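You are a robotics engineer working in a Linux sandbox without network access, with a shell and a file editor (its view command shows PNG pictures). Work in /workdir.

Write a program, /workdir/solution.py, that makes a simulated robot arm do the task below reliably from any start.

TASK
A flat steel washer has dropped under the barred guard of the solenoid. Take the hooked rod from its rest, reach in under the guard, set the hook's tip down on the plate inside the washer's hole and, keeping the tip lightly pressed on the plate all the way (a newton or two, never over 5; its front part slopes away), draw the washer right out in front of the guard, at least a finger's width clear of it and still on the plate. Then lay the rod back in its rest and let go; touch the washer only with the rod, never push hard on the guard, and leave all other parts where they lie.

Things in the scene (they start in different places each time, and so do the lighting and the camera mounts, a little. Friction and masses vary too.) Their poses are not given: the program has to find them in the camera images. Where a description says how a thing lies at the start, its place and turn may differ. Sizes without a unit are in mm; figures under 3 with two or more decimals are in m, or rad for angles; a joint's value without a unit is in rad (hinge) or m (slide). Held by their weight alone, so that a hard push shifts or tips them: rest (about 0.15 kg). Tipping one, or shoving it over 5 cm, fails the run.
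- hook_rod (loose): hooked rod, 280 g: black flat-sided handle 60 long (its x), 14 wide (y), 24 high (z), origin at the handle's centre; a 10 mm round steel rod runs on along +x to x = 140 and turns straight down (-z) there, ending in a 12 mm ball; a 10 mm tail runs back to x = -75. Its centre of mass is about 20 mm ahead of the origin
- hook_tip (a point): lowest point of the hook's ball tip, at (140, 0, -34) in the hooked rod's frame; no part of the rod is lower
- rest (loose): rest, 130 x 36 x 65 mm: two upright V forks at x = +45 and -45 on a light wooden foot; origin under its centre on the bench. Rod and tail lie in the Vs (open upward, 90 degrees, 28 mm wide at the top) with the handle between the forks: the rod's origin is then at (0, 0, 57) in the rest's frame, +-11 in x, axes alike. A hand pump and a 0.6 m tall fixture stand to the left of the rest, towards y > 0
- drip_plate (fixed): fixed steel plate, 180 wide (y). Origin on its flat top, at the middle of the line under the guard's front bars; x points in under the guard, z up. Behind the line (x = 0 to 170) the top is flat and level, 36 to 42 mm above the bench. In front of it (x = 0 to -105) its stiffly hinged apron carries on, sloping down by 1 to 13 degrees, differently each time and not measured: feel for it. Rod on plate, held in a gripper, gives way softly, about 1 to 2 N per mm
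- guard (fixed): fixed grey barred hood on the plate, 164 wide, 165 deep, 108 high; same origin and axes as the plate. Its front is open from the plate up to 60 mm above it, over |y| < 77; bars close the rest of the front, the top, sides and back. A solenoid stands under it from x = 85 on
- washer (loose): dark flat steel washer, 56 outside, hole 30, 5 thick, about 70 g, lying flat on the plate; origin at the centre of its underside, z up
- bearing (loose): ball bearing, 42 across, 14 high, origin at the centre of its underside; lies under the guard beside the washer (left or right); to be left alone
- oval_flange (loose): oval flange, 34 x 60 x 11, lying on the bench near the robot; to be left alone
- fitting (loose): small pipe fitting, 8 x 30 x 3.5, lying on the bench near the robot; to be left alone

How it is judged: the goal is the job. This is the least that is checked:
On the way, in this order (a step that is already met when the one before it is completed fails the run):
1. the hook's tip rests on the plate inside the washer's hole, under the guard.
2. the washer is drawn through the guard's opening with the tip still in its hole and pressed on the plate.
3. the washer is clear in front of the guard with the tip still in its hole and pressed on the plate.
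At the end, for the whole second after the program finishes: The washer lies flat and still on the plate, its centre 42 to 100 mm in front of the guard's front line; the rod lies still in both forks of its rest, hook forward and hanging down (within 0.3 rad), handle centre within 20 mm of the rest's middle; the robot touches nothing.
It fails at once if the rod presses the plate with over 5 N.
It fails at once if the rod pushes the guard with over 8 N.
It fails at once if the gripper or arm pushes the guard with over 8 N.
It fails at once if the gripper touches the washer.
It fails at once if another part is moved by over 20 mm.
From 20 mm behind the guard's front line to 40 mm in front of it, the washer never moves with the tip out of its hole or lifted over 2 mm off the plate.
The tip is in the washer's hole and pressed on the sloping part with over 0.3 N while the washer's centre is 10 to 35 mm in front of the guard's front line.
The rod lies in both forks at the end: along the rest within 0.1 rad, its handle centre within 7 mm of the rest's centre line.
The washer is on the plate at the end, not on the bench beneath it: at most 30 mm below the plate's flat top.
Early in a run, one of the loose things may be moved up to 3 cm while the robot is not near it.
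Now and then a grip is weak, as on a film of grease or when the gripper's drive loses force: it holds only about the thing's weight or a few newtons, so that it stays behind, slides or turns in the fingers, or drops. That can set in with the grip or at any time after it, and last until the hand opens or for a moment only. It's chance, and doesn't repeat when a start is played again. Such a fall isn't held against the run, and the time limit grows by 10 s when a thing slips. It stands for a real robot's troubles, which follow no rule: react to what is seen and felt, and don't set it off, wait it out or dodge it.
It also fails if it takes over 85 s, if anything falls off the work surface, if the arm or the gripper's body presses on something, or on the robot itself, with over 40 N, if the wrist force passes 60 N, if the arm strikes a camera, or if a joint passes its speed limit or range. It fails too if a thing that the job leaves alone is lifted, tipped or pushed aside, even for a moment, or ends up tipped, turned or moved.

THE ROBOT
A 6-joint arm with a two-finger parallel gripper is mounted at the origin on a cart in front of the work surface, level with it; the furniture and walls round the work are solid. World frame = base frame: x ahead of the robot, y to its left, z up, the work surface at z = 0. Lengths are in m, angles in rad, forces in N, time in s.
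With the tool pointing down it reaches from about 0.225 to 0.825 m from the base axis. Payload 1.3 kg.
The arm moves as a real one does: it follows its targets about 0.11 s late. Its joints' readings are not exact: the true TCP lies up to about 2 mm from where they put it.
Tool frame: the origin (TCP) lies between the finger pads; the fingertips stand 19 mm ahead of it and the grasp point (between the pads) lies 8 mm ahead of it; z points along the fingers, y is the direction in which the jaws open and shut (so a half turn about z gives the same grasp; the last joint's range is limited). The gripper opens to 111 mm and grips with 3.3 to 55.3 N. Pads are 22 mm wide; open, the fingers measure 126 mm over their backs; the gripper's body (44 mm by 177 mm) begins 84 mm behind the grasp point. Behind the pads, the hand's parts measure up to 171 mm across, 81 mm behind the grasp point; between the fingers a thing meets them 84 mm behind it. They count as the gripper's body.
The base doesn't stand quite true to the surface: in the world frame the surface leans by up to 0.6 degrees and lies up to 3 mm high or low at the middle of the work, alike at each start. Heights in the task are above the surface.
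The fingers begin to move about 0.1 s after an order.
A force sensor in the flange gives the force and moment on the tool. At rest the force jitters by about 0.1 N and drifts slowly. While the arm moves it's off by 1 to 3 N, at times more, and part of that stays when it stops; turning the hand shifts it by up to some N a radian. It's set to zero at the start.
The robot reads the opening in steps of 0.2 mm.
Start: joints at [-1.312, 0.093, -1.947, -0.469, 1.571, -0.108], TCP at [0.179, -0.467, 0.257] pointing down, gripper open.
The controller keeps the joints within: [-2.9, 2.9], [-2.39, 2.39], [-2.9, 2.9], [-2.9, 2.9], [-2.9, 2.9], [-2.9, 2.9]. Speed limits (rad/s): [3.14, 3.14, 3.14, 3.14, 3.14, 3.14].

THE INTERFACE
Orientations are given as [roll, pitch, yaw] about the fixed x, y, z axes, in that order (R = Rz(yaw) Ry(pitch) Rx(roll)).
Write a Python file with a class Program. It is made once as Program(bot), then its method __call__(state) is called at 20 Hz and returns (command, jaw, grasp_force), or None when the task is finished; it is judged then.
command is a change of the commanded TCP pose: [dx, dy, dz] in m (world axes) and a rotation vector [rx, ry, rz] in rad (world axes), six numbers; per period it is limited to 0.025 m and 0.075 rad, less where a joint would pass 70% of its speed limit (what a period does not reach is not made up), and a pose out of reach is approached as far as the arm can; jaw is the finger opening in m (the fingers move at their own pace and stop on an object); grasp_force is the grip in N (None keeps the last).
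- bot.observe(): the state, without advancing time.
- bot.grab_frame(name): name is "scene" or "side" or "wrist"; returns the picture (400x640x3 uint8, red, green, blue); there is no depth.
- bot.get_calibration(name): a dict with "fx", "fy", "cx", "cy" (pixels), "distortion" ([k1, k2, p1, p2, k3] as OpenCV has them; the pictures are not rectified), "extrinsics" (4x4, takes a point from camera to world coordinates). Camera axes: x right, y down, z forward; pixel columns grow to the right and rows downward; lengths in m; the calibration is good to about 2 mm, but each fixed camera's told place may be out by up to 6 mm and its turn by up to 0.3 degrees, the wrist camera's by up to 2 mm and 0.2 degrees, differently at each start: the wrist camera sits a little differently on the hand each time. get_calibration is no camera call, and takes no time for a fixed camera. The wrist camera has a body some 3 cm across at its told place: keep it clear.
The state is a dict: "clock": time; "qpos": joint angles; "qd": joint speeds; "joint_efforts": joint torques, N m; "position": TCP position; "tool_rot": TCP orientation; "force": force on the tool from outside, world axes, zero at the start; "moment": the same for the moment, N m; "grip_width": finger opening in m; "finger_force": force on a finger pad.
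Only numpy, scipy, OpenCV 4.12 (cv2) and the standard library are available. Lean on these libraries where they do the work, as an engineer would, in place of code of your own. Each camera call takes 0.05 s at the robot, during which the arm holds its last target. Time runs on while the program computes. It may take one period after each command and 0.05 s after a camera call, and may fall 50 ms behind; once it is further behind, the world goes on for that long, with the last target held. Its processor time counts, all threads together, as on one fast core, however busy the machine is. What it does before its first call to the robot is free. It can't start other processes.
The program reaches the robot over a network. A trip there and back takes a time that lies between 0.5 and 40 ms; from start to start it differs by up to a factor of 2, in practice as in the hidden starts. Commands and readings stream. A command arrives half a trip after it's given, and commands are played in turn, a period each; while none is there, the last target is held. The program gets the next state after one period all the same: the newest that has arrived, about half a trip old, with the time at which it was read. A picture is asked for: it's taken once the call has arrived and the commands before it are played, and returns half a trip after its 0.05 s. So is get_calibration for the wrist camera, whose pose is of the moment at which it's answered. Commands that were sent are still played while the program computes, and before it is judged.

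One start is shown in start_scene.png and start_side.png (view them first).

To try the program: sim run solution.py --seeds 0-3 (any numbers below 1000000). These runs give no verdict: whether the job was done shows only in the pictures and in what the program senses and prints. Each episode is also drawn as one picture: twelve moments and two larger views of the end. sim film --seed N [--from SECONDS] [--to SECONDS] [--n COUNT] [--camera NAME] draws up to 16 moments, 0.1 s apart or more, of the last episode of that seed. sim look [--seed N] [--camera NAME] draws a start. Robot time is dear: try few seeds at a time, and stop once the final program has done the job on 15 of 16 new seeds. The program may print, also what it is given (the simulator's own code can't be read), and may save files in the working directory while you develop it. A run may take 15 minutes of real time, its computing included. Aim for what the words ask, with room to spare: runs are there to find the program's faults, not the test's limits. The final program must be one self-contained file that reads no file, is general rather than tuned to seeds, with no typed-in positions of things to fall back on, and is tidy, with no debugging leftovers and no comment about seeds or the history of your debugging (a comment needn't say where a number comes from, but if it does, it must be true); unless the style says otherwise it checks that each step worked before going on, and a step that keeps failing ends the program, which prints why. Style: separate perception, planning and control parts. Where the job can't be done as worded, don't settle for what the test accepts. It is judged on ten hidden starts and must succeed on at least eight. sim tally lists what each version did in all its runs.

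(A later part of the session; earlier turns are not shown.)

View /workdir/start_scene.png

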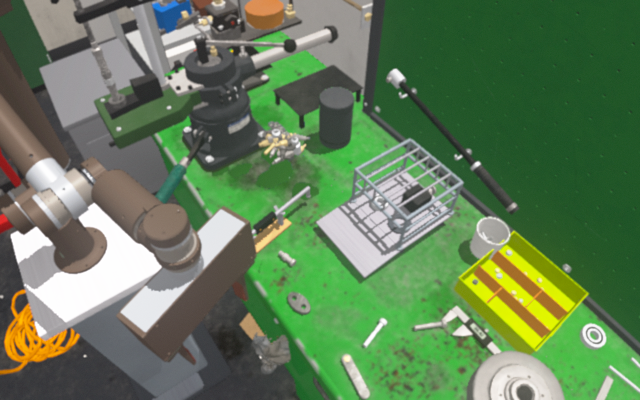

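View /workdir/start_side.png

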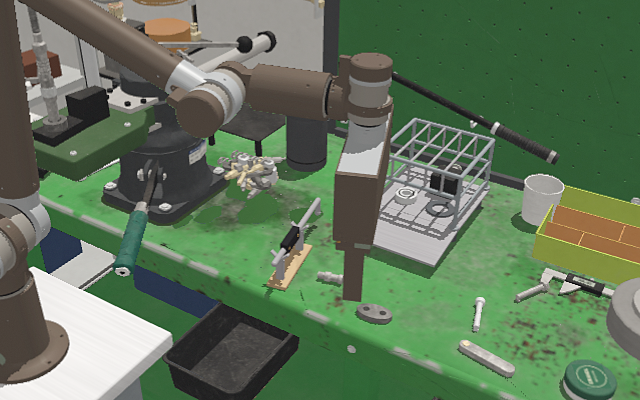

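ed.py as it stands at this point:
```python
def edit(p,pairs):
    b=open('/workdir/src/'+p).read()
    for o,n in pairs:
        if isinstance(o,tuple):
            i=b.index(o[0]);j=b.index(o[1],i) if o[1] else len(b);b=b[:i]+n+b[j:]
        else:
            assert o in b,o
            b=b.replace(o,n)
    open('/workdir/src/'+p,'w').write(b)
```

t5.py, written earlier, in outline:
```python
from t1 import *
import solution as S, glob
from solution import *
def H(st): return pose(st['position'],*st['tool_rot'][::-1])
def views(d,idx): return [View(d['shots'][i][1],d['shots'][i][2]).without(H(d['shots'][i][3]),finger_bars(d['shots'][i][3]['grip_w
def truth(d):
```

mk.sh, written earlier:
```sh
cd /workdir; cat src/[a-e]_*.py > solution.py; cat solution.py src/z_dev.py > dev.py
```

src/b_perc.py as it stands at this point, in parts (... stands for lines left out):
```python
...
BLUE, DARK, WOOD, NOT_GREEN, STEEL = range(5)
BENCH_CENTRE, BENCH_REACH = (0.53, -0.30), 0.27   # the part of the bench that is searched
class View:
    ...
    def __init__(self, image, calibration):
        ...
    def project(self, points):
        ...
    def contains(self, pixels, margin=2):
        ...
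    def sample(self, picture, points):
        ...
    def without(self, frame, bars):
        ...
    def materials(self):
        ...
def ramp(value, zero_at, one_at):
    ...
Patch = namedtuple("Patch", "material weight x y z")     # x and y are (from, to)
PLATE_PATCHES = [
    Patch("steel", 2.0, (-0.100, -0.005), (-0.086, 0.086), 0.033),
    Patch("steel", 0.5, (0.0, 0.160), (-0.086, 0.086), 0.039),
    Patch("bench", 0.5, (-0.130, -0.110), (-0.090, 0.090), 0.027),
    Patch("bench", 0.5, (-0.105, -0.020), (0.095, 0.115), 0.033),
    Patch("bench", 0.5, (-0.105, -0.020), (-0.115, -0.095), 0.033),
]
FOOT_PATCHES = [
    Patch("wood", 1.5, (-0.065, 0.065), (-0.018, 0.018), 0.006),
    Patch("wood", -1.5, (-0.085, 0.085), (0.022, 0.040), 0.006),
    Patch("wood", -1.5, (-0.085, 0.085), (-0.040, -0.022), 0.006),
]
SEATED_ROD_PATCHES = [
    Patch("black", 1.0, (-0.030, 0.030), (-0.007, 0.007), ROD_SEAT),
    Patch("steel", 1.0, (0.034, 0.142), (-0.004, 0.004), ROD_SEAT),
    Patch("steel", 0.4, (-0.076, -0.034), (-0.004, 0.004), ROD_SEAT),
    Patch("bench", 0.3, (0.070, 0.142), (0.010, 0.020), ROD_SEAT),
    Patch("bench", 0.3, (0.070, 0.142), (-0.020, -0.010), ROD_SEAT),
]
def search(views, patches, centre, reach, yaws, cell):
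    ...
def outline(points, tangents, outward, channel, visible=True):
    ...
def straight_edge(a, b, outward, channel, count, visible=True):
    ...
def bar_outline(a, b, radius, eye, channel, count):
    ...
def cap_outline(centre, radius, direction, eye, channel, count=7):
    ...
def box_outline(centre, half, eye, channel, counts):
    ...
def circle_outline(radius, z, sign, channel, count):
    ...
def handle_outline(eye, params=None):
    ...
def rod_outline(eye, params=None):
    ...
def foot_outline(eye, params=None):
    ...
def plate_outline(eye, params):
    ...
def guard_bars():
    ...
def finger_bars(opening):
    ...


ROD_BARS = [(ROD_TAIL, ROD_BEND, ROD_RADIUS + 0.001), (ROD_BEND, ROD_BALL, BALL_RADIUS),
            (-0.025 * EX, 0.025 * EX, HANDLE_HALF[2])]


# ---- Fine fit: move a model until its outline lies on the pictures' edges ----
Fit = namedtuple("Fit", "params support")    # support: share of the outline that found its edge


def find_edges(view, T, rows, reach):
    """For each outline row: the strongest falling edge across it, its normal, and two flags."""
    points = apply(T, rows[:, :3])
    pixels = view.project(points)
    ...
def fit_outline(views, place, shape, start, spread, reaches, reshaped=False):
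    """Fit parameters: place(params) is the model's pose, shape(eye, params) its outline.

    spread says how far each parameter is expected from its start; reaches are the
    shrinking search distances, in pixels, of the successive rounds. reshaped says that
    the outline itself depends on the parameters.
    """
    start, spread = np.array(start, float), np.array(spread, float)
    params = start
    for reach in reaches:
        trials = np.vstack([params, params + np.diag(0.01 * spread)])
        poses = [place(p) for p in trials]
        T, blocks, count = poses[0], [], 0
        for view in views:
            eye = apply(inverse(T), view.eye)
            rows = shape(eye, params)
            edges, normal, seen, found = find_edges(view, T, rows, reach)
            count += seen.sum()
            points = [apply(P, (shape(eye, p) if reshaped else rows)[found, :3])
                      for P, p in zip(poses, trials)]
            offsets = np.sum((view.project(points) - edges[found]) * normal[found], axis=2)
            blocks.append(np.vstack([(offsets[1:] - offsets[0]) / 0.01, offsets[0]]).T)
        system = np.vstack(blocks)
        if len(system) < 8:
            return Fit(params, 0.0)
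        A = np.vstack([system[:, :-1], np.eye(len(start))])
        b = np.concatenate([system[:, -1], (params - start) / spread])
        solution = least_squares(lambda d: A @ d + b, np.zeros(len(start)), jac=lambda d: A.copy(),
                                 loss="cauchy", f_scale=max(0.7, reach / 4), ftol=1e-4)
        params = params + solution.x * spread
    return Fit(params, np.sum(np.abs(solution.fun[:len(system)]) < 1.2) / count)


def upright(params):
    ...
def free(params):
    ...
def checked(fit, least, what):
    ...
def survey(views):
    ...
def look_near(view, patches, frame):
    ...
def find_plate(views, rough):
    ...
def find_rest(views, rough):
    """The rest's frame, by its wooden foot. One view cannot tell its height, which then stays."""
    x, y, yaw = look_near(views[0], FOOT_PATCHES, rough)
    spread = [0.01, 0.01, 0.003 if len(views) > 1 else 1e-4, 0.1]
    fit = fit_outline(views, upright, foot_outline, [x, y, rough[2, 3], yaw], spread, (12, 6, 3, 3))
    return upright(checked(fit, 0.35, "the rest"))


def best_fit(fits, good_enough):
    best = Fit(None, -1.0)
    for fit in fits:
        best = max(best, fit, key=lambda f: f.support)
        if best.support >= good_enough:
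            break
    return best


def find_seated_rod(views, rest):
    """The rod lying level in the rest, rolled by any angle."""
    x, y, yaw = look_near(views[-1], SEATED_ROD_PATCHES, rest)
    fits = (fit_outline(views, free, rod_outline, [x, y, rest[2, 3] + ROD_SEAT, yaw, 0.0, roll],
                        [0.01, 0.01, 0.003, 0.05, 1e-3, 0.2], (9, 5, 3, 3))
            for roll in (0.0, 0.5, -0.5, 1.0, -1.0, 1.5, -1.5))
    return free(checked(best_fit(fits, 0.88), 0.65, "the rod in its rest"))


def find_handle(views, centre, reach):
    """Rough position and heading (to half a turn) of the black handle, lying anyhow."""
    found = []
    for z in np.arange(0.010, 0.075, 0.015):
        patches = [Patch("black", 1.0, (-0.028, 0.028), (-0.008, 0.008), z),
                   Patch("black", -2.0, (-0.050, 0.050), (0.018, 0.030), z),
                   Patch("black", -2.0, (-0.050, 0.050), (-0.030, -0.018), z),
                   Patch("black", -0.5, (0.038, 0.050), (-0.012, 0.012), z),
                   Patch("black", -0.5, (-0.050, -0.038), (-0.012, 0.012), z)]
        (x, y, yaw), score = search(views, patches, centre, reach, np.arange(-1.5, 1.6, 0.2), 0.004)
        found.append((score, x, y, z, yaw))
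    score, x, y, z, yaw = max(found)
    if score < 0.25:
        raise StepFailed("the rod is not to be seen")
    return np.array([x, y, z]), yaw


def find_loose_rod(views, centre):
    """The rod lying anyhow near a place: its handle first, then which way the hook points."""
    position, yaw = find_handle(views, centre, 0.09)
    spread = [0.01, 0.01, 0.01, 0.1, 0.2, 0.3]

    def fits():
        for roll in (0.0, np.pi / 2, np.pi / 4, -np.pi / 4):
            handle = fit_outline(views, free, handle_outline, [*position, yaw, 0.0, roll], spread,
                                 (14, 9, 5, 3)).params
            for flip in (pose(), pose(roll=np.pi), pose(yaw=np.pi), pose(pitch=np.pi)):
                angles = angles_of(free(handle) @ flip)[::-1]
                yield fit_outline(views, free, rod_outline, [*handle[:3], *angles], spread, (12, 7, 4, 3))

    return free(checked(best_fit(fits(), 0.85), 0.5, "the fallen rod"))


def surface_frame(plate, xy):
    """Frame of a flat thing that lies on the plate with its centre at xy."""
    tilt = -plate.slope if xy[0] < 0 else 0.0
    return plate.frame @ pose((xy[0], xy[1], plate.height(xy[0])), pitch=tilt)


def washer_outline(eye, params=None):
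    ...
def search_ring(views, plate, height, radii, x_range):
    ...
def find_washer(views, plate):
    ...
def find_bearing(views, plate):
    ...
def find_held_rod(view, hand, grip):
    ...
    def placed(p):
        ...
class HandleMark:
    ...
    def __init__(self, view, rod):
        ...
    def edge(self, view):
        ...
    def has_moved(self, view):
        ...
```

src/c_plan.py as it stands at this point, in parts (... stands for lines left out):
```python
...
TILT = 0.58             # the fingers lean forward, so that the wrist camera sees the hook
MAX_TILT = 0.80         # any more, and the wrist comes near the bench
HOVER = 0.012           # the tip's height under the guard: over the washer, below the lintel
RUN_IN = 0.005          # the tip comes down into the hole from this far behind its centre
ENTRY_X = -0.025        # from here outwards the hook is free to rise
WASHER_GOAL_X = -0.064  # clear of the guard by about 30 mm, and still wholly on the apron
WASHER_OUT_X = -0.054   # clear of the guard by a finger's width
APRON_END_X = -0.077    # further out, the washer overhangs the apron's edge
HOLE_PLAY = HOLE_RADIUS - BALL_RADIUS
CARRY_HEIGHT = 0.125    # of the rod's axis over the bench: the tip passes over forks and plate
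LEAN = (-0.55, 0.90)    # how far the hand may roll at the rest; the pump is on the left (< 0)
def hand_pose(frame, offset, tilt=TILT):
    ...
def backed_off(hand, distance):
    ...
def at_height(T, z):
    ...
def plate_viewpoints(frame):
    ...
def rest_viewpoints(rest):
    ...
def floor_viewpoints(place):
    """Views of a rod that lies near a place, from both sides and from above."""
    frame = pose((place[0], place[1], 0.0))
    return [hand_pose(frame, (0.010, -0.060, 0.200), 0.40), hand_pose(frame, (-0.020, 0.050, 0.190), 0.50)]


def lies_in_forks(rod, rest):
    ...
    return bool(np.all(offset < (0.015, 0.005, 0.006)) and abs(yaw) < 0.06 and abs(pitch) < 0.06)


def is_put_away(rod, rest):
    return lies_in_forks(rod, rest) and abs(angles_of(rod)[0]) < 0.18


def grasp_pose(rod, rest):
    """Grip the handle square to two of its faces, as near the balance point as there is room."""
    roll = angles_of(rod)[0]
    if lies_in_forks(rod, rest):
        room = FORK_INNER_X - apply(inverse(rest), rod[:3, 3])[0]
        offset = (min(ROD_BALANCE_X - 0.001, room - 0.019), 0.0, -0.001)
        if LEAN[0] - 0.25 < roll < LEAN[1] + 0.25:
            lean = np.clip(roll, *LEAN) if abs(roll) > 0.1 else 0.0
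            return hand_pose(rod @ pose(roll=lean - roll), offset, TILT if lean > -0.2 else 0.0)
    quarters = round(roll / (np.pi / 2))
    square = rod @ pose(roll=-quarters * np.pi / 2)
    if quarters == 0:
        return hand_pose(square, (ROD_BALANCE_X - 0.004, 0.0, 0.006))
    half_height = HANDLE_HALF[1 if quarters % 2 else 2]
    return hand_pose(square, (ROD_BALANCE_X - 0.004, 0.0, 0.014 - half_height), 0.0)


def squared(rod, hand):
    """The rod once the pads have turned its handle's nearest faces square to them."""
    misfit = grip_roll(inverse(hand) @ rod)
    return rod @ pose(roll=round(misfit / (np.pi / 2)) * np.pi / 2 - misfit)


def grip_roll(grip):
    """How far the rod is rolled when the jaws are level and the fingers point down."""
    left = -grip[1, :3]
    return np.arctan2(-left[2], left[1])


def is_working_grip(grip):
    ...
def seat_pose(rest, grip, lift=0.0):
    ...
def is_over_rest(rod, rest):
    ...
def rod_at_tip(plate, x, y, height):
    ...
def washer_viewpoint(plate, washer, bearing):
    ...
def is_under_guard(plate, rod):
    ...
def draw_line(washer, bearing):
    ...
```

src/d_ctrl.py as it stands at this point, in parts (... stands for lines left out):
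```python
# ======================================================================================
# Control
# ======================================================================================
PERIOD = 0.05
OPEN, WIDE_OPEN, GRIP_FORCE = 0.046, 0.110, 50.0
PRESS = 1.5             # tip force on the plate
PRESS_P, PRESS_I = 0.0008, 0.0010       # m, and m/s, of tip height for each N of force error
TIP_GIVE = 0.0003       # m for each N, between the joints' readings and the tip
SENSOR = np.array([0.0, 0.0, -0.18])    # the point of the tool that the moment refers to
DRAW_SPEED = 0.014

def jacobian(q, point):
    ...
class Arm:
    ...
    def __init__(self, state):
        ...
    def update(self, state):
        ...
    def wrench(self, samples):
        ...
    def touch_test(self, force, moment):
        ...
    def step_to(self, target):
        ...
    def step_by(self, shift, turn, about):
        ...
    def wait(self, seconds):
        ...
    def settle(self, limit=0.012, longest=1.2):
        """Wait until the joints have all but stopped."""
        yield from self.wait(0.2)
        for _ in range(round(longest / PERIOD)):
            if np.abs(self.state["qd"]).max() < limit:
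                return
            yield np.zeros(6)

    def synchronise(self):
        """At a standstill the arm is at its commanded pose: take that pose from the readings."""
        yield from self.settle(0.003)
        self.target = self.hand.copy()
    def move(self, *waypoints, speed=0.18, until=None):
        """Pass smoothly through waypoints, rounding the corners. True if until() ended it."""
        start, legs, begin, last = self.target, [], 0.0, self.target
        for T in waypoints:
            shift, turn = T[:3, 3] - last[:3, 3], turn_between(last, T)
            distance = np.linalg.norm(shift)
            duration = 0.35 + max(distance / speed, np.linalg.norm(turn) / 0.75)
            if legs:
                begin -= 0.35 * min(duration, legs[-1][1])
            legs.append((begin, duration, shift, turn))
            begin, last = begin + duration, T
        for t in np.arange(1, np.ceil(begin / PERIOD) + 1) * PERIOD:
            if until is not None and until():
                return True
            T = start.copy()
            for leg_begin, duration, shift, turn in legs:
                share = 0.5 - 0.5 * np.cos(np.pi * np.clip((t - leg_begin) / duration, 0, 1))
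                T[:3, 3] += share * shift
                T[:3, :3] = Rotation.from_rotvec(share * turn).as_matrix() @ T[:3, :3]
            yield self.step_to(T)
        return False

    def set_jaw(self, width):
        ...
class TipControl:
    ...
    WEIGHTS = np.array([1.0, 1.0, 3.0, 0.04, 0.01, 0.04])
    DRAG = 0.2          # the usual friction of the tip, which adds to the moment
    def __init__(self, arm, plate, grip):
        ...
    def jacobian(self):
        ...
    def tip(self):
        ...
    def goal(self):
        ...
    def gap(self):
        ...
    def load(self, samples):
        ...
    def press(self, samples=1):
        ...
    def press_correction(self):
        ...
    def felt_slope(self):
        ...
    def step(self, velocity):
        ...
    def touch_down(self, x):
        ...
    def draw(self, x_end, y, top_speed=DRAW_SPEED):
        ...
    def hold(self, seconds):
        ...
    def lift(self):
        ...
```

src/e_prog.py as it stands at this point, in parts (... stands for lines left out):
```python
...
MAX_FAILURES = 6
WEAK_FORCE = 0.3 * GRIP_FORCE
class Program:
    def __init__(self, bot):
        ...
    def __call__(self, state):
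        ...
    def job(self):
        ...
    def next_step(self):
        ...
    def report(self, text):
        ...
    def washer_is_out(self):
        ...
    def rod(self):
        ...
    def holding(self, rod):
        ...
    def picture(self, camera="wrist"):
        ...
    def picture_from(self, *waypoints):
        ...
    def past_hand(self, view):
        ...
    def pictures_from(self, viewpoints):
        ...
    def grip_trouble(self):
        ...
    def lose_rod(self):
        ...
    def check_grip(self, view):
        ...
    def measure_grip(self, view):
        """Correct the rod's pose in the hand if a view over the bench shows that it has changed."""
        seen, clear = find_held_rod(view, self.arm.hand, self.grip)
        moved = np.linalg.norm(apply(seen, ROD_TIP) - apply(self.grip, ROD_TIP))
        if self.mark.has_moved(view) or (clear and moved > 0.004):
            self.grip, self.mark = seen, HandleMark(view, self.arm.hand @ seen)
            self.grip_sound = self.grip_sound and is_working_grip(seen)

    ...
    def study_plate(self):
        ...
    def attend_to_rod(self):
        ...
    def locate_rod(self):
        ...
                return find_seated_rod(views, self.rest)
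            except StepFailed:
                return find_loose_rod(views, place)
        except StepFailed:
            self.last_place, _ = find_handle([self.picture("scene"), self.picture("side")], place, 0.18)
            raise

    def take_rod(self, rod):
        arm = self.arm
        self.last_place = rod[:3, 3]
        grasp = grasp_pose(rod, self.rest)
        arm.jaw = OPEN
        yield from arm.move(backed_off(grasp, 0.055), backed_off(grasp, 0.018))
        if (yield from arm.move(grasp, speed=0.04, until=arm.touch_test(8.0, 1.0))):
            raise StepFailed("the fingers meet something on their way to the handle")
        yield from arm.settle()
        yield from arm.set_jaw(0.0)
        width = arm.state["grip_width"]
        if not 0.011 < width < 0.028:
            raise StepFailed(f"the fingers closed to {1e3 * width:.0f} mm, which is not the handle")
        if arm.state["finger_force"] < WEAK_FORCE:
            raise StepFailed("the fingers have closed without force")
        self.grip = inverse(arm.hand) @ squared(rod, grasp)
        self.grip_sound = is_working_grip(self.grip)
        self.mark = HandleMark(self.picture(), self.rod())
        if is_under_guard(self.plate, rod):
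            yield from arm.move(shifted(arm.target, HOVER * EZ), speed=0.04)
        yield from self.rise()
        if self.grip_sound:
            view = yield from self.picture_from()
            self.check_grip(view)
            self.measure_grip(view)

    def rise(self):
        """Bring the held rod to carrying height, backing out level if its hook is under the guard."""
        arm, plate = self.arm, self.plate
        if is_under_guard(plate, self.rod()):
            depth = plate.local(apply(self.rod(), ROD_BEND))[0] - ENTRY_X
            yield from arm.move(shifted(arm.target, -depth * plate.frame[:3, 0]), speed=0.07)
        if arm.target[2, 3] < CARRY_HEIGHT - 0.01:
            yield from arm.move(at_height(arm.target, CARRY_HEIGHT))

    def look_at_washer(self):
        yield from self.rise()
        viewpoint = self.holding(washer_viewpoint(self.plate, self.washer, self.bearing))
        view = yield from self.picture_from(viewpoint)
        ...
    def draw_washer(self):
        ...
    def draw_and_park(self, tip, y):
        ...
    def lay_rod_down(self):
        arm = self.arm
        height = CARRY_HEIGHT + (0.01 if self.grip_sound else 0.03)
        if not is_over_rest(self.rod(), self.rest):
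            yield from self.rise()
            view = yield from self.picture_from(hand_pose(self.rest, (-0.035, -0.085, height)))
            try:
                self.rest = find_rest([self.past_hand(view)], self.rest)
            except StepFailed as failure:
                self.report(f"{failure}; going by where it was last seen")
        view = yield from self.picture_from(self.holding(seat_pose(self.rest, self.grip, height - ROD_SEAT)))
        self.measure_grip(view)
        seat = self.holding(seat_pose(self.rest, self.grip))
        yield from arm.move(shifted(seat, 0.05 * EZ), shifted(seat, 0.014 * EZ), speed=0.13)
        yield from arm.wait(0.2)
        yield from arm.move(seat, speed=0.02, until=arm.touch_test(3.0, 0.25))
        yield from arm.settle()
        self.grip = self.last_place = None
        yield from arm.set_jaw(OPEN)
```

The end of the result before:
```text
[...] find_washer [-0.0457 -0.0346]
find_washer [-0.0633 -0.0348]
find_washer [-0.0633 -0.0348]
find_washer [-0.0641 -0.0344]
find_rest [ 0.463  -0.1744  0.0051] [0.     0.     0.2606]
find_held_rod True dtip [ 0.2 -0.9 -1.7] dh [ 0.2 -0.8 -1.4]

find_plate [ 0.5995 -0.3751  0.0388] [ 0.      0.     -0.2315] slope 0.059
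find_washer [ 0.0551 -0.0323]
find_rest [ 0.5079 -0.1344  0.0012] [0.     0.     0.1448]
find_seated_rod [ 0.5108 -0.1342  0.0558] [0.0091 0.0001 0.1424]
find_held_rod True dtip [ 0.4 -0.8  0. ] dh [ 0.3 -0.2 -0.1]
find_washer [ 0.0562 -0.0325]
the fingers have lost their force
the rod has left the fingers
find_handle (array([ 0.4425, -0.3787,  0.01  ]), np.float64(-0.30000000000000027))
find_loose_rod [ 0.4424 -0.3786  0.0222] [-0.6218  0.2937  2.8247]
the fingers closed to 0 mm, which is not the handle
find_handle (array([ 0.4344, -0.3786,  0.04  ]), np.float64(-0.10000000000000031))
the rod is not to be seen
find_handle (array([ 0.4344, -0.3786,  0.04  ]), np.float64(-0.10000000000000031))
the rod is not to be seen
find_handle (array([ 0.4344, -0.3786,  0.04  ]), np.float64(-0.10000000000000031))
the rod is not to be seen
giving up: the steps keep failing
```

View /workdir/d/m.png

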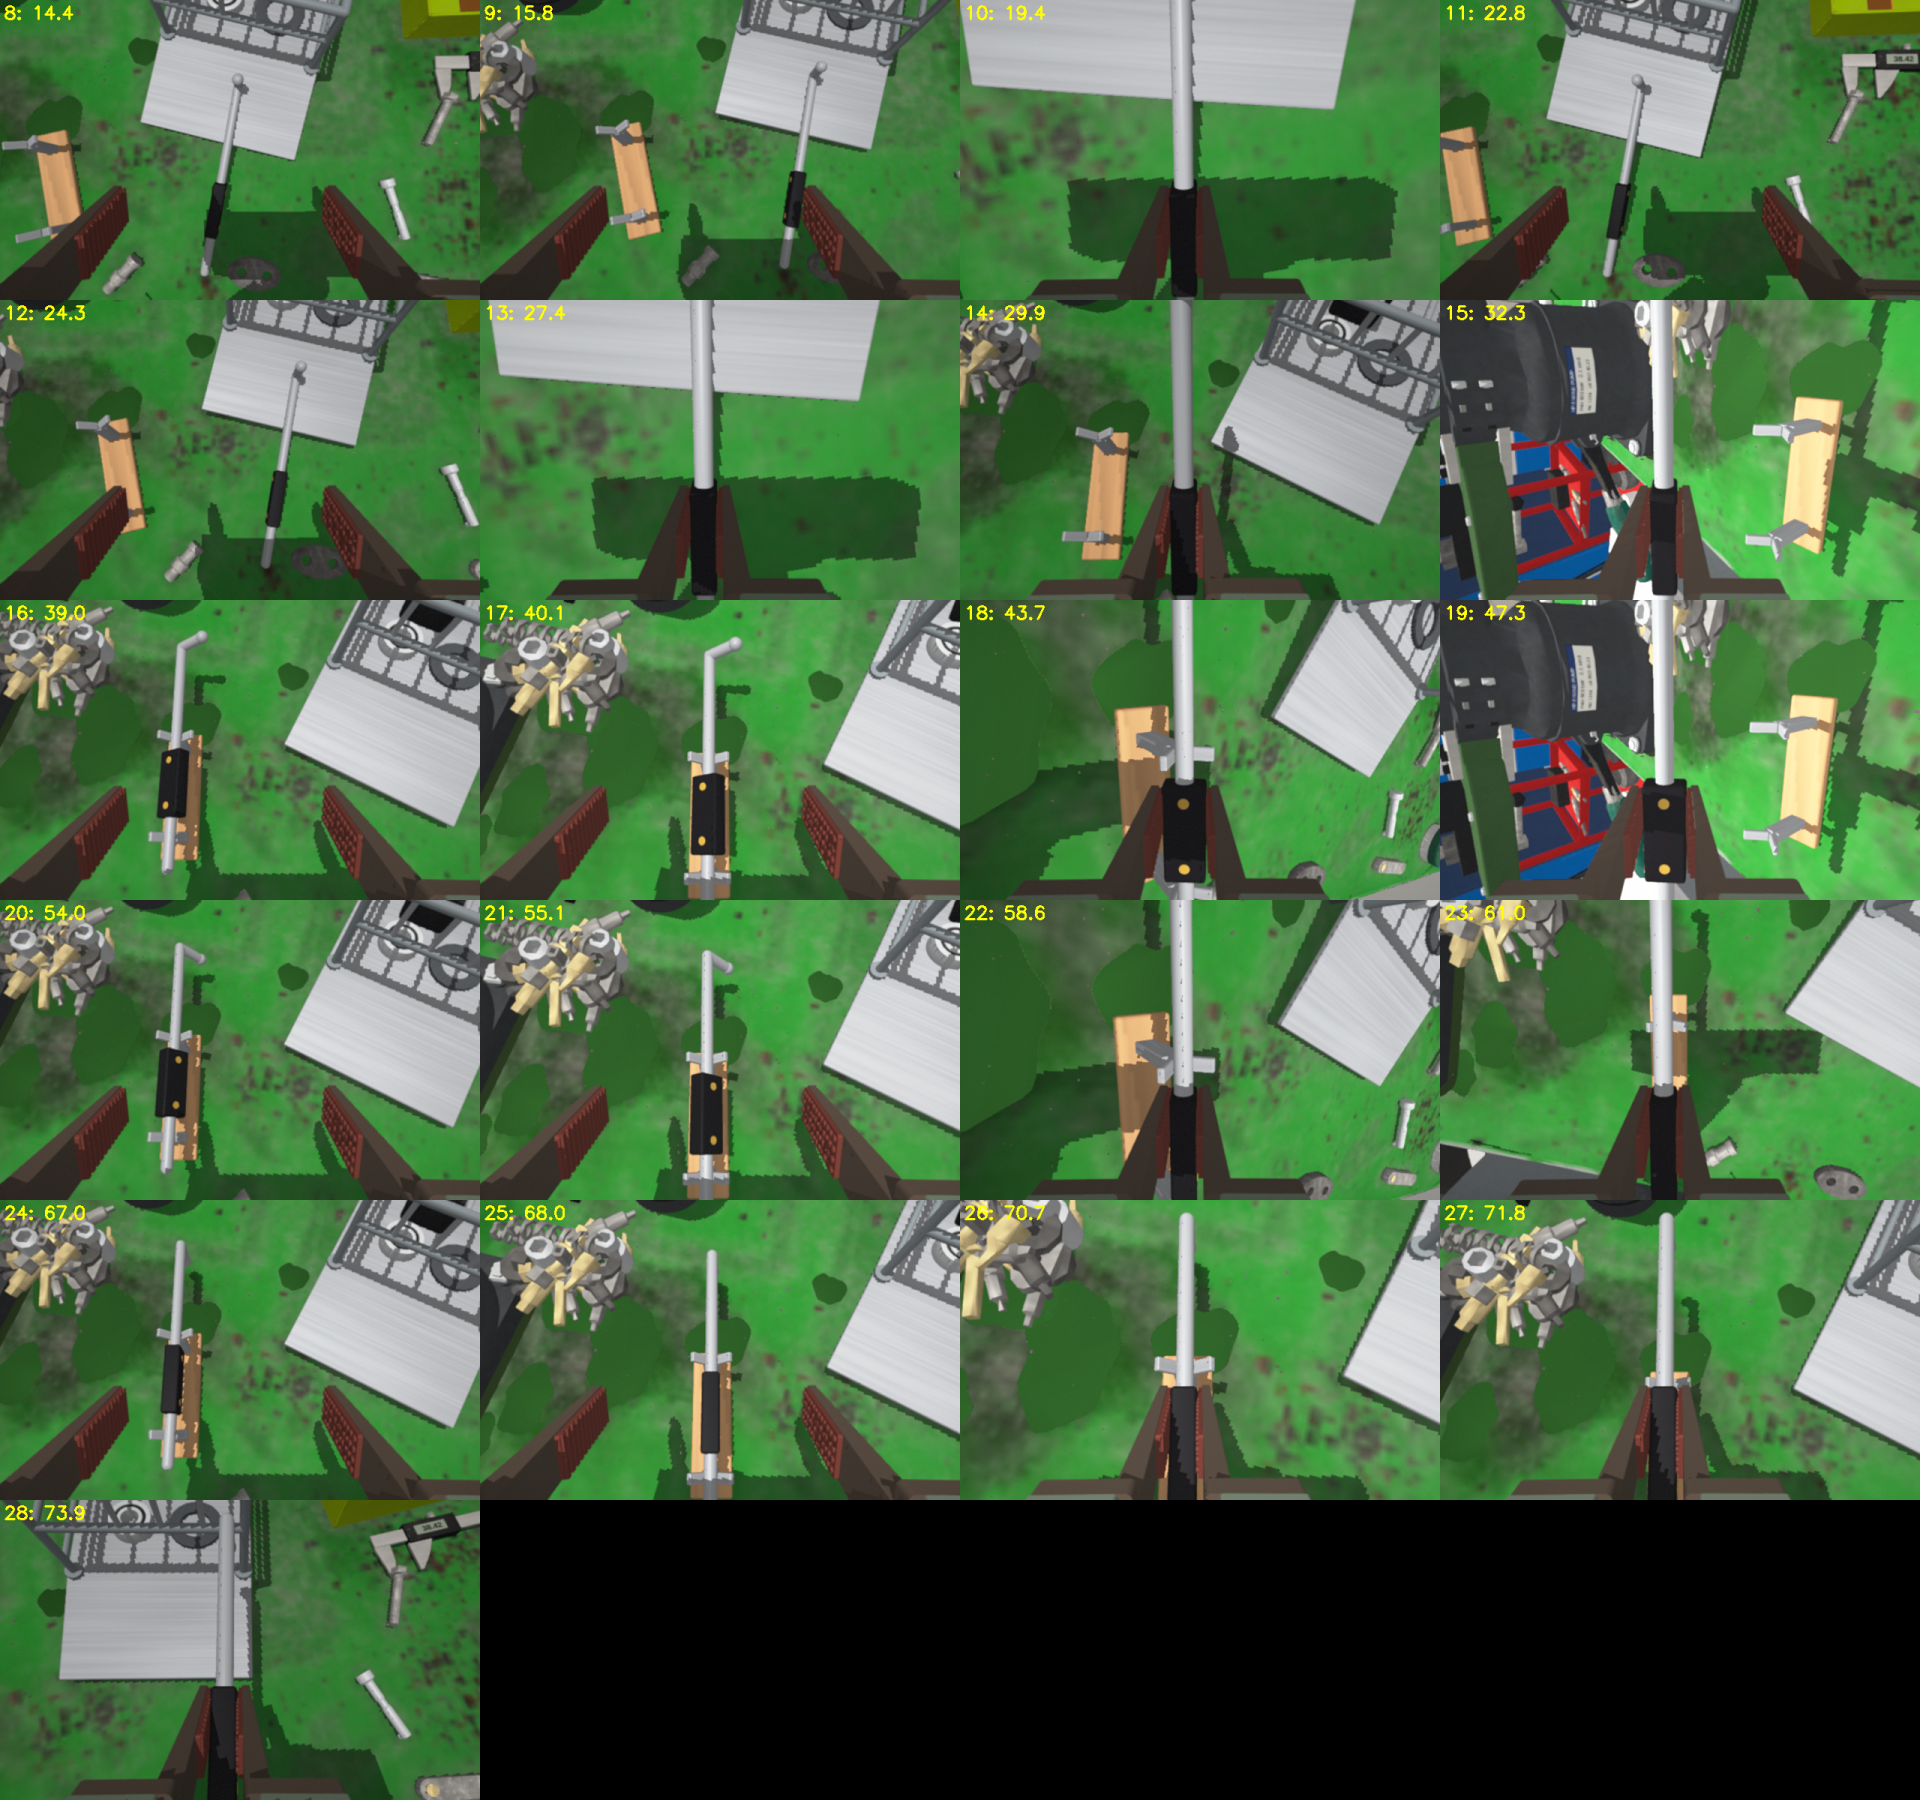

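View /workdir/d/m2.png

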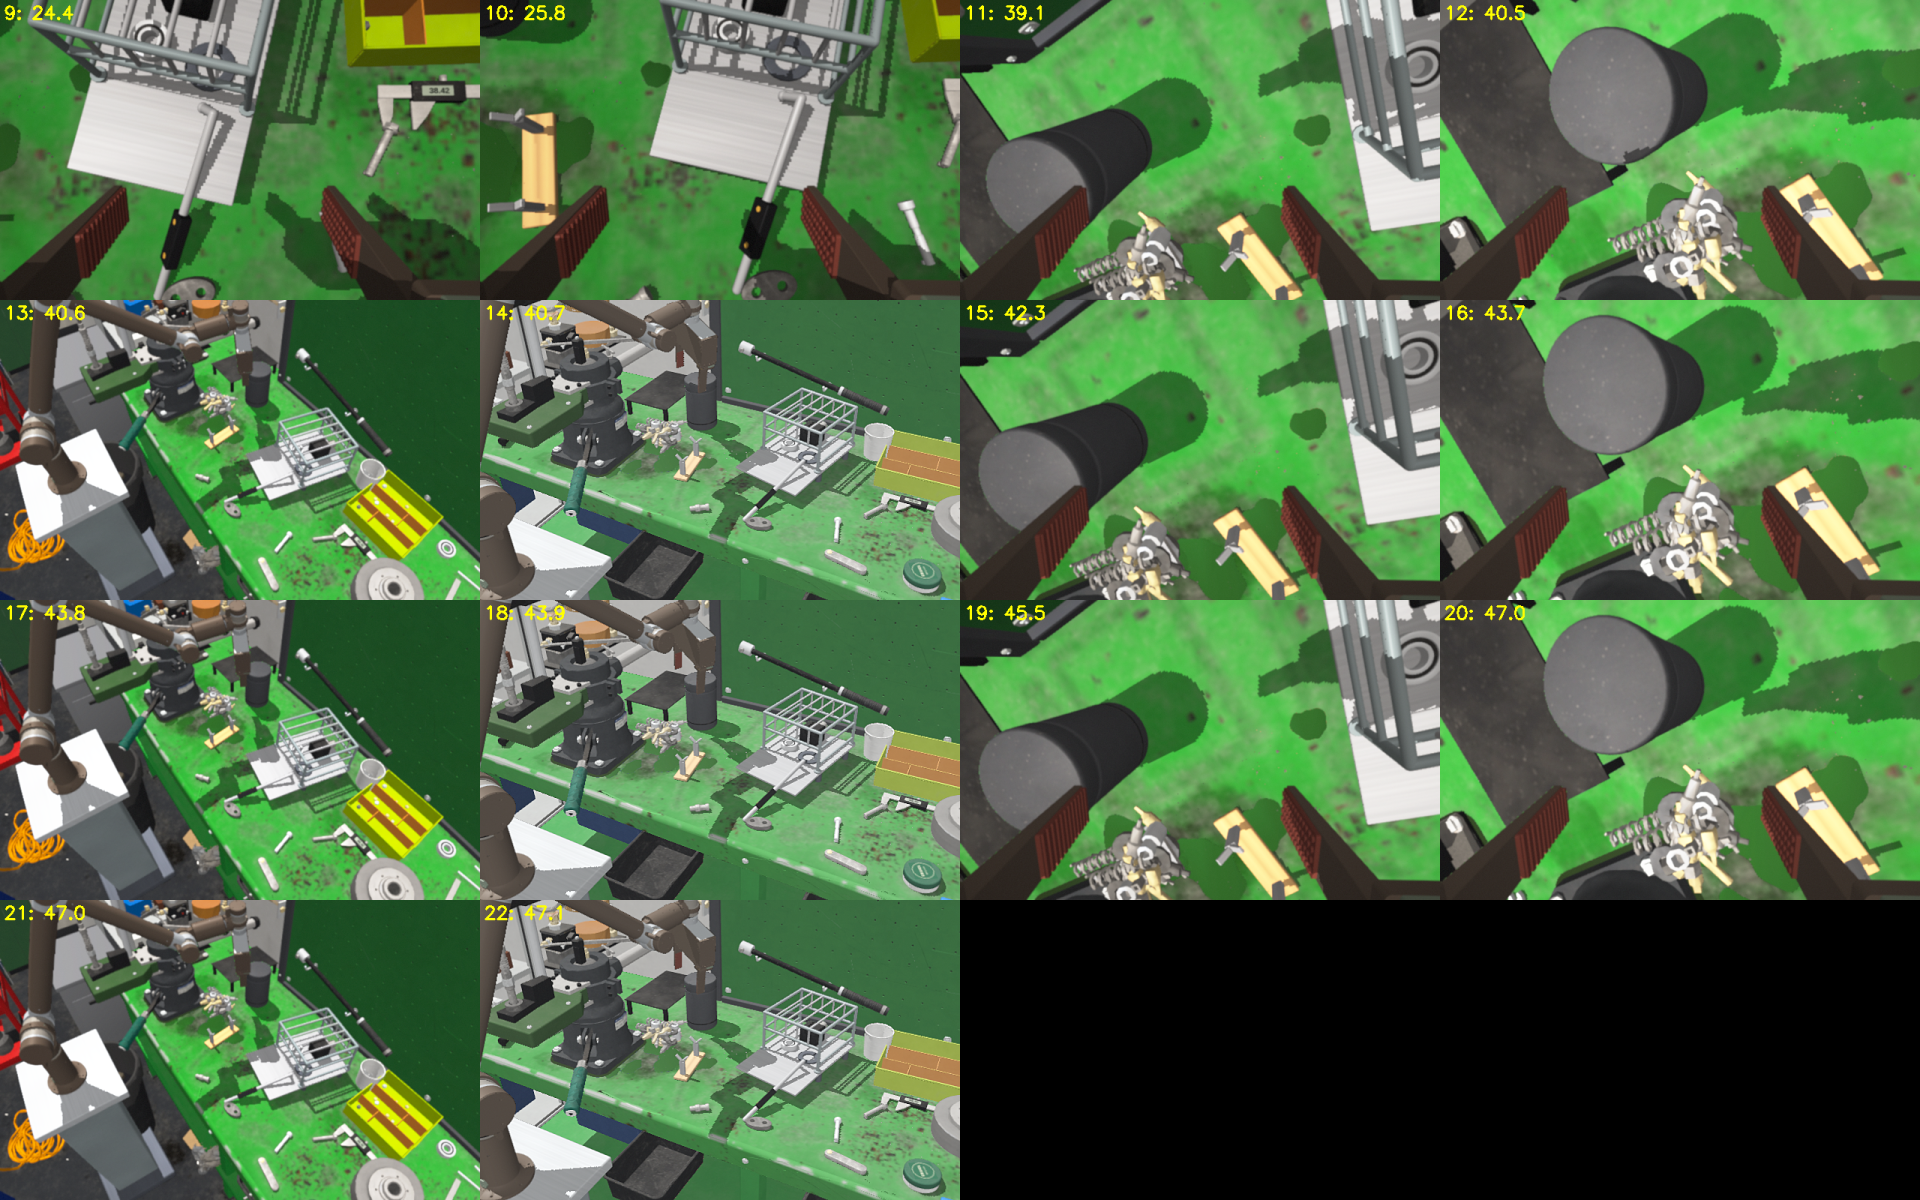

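```bash
cd /workdir; python3 - <<'E'
from ed import edit
edit('b_perc.py',[
('''Fit = namedtuple("Fit", "params support")    # support: share of the outline that found its edge''',
 '''# matches: outline points that lie on an edge; support: their share of those in sight.
Fit = namedtuple("Fit", "params matches support")'''),
("return Fit(params, 0.0)","return Fit(params, 0, 0.0)"),
("    return Fit(params, np.sum(np.abs(solution.fun[:len(system)]) < 1.2) / count)","    matches = np.sum(np.abs(solution.fun[:len(system)]) < 1.2)\n    return Fit(params, matches, matches / count)"),
(("def best_fit","def find_seated_rod"),""),
(("    fits = (fit_outline(views, free, rod_outline, [x, y, rest","def find_handle"),'''    fits = []
    for roll in (0.0, 0.5, -0.5, 1.0, -1.0, 1.5, -1.5):
        fits.append(fit_outline(views, free, rod_outline, [x, y, rest[2, 3] + ROD_SEAT, yaw, 0.0, roll],
                                [0.01, 0.01, 0.003, 0.05, 1e-4, 0.2], (9, 5, 3, 3)))
        if fits[-1].support > 0.88:
            break
    return free(checked(max(fits, key=lambda fit: fit.support), 0.65, "the rod in its rest"))


'''),
(("    def fits():","def surface_frame"),'''    fits = []
    for roll in (0.0, np.pi / 2, np.pi / 4, -np.pi / 4):
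        handle = fit_outline(views, free, handle_outline, [*position, yaw, 0.0, roll], spread,
                             (14, 9, 5, 3)).params
        for flip in (pose(), pose(roll=np.pi), pose(yaw=np.pi), pose(pitch=np.pi)):
            start = [*handle[:3], *angles_of(free(handle) @ flip)[::-1]]
            fits.append(fit_outline(views, free, rod_outline, start, spread, (16, 10, 6, 3, 3)))
    best = max(fits, key=lambda fit: fit.matches * fit.support)
    return free(checked(best, 0.5, "the fallen rod"))


'''),
("0.2, 0.3]\n\n","0.2, 0.3]\n"),
])
edit('c_plan.py',[
("hand_pose(frame, (0.010, -0.060, 0.200), 0.40), hand_pose(frame, (-0.020, 0.050, 0.190), 0.50)","hand_pose(frame, (-0.025, -0.055, 0.200), 0.42), hand_pose(frame, (-0.050, 0.040, 0.190), 0.48)"),
(("def grasp_pose","def grip_roll"),'''def seated_grasp(rod, rest):
    """Grip a rod in the forks square to its handle, as near the balance point as there is room."""
    roll = angles_of(rod)[0]
    leans = [(roll - turn + np.pi) % (2 * np.pi) - np.pi for turn in np.pi * np.array([0, 0.5, -0.5, 1])]
    lean = next(np.clip(a, *LEAN) for a in leans if LEAN[0] - 0.2 < a < LEAN[1] + 0.2)
    lean = lean if abs(lean) > 0.1 else 0.0
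    room = FORK_INNER_X - apply(inverse(rest), rod[:3, 3])[0]
    offset = (min(ROD_BALANCE_X - 0.001, room - 0.019), 0.0, -0.001)
    return hand_pose(rod @ pose(roll=lean - roll), offset, TILT if -0.2 < lean and abs(roll) < 1.1 else 0.0)


def loose_grasp(rod, plate, bench_z):
    """Grip a fallen rod's handle from above, with the fingertips just clear of what it lies on."""
    roll, pitch, yaw = angles_of(rod)
    if abs(yaw) > 1.9:
        raise Impossible("the fallen rod points back at the robot, beyond the wrist's range")
    lean = np.clip((roll + np.pi / 4) % (np.pi / 2) - np.pi / 4, -0.55, 0.55)
    hand = hand_pose(rod @ pose(roll=lean - roll), (ROD_BALANCE_X - 0.003, 0.0, 0.002), 0.1 + pitch)
    corners = apply(hand, [(x, y, 0.019) for x in (-0.011, 0.011) for y in (-0.028, 0.028)])
    x, y, z = plate.local(corners).T
    over_plate = (x > -APRON_LENGTH) & (np.abs(y) < PLATE_HALF_WIDTH)
    clearance = np.where(over_plate, z - plate.height(x), corners[:, 2] - bench_z).min()
    return hand @ pose(-np.clip(0.003 - clearance, 0.0, 0.008) * EZ)


def closed_grip(rod, hand, width):
    """The rod's pose in the hand. If the opening is a side of the handle, the pads have squared it."""
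    misfit = grip_roll(inverse(hand) @ rod)
    if np.abs(width - 2 * HANDLE_HALF[1:]).min() < 0.001:
        rod = rod @ pose(roll=round(misfit / (np.pi / 2)) * np.pi / 2 - misfit)
    return inverse(hand) @ rod


'''),
])
edit('d_ctrl.py',[
('''        for _ in range(round(longest / PERIOD)):
            if np.abs(self.state["qd"]).max() < limit:
                return
            yield np.zeros(6)
''','''        for _ in range(round(longest / PERIOD)):
            if np.abs(self.state["qd"]).max() < limit:
                break
            yield np.zeros(6)
        if (np.linalg.norm((self.target - self.hand)[:3, 3]) > 0.012
                or np.linalg.norm(turn_between(self.target, self.hand)) > 0.06):
            self.target = self.hand.copy()
            raise StepFailed("the arm has not reached its target")
'''),
("Wait until the joints have all but stopped.","Wait until the joints have all but stopped, and check that the hand has arrived."),
("OPEN, WIDE_OPEN, GRIP_FORCE = 0.046,","OPEN, WIDE_OPEN, GRIP_FORCE = 0.042,"),
("np.linalg.norm(turn) / 0.75","np.linalg.norm(turn) / 0.85"),
])
edit('e_prog.py',[
(("    def take_rod","    def rise"),'''    def take_rod(self, rod):
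        arm = self.arm
        self.last_place = rod[:3, 3]
        seated = lies_in_forks(rod, self.rest)
        grasp = seated_grasp(rod, self.rest) if seated else loose_grasp(rod, self.plate, self.rest[2, 3])
        arm.jaw = OPEN
        yield from arm.move(backed_off(grasp, 0.055), backed_off(grasp, 0.018))
        if (yield from arm.move(grasp, speed=0.04, until=arm.touch_test(8.0, 1.0))):
            raise StepFailed("the fingers meet something on their way to the handle")
        yield from self.close_on(rod)
        if is_under_guard(self.plate, rod):
            yield from arm.move(shifted(arm.target, HOVER * EZ), speed=0.04)
        if self.grip_sound:
            yield from self.rise()
            view = yield from self.picture_from()
            self.check_grip(view)
            self.measure_grip(view)
        elif seated:
            yield from self.roll_in_forks()

    def close_on(self, rod):
        arm = self.arm
        yield from arm.settle()
        yield from arm.set_jaw(0.0)
        width = arm.state["grip_width"]
        if not 0.011 < width < 0.029:
            raise StepFailed(f"the fingers closed to {1e3 * width:.0f} mm, which is not the handle")
        if arm.state["finger_force"] < WEAK_FORCE:
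            raise StepFailed("the fingers have closed without force")
        self.grip = closed_grip(rod, arm.hand, width)
        self.grip_sound = is_working_grip(self.grip)
        self.mark = HandleMark(self.picture(), self.rod())

'''),
("(clear and moved > 0.004)","(self.grip_sound and clear and moved > 0.004)"),
(("        seat = self.holding(seat_pose(self.rest, self.grip))",None),'''        seat = self.holding(seat_pose(self.rest, self.grip))
        yield from arm.move(shifted(seat, 0.05 * EZ), shifted(seat, 0.014 * EZ), speed=0.13)
        yield from self.let_go(seat)

    def roll_in_forks(self):
        """Turn the rod, just off its forks, towards hook down."""
        arm = self.arm
        seat = self.holding(seat_pose(self.rest, self.grip))
        yield from arm.move(shifted(arm.target, 0.008 * EZ), shifted(seat, 0.008 * EZ))
        yield from self.let_go(seat)

    def let_go(self, seat):
        """Lower the rod into the forks and open. If it lies rolled, grip it afresh and roll it on."""
        arm = self.arm
        yield from arm.wait(0.2)
        yield from arm.move(seat, speed=0.02, until=arm.touch_test(3.0, 0.25))
        yield from arm.settle()
        rod = self.rod()
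        self.grip = self.last_place = None
        yield from arm.set_jaw(OPEN)
        if lies_in_forks(rod, self.rest) and not is_put_away(rod, self.rest):
            yield from arm.move(seated_grasp(rod, self.rest))
            yield from self.close_on(rod)
            yield from self.roll_in_forks()
'''),
])
E
sh mk.sh; cat > t8.py <<'E'
from t5 import *
import time
ims=[]
for fn,idx,c in [('d/dropA.pkl',(8,9),(.44,-.35)),('d/dropA.pkl',(11,12),(.44,-.35)),('d/dropB.pkl',(9,10),(.47,-.37)),('d/dropA.pkl',(16,17),(.46,-.17)),('d/dropA.pkl',(20,21),(.46,-.17))]:
    d=pickle.load(open(fn,'rb'));vs=views(d,idx);t=time.time();r=find_loose_rod(vs,np.array(c));print(r[:3,3],angles_of(r),time.time()-t)
    g=seated_grasp(r,d['rest']) if lies_in_forks(r,d['rest']) else loose_grasp(r,Plate(*d['plate']),d['rest'][2,3]);print('  ',apply(inverse(r),apply(g,GRASP_POINT)),angles_of(g))
    v=vs[1];im=draw(v,r,rod_outline(apply(inverse(r),v.eye)));u=int(v.project(r[:3,3])[0]*3);ims.append(im[:,u-120:u+240])
cv2.imwrite('d/m.png',np.hstack(ims))
E
python3 t8.py
```

View /workdir/d/m.png

```text
[ 0.438  -0.3503  0.0139] [ 3.1357 -0.1323 -0.1803] 0.7674005031585693
   [ 0.0171  0.     -0.0042] [ 3.1357 -0.1    -0.1805]
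[ 0.4338 -0.3473  0.0151] [-3.1358 -0.1304 -0.1775] 0.4361433982849121
   [ 0.017  0.    -0.003] [-3.1358 -0.1    -0.1773]
[ 0.4423 -0.3786  0.0224] [-0.6238  0.3123  2.8198] 0.4181849956512451
Traceback (most recent call last):
  File "/workdir/t8.py", line 6, in <module>
    g=seated_grasp(r,d['rest']) if lies_in_forks(r,d['rest']) else loose_grasp(r,Plate(*d['plate']),d['rest'][2,3]);print('  ',apply(inverse(r),apply(g,GRASP_POINT)),angles_of(g))
                                                                   ~~~~~~~~~~~^^^^^^^^^^^^^^^^^^^^^^^^^^^^^^^^^^^^^
  File "/workdir/solution.py", line 671, in loose_grasp
    raise Impossible("the fallen rod points back at the robot, beyond the wrist's range")
solution.Impossible: the fallen rod points back at the robot, beyond the wrist's range
```

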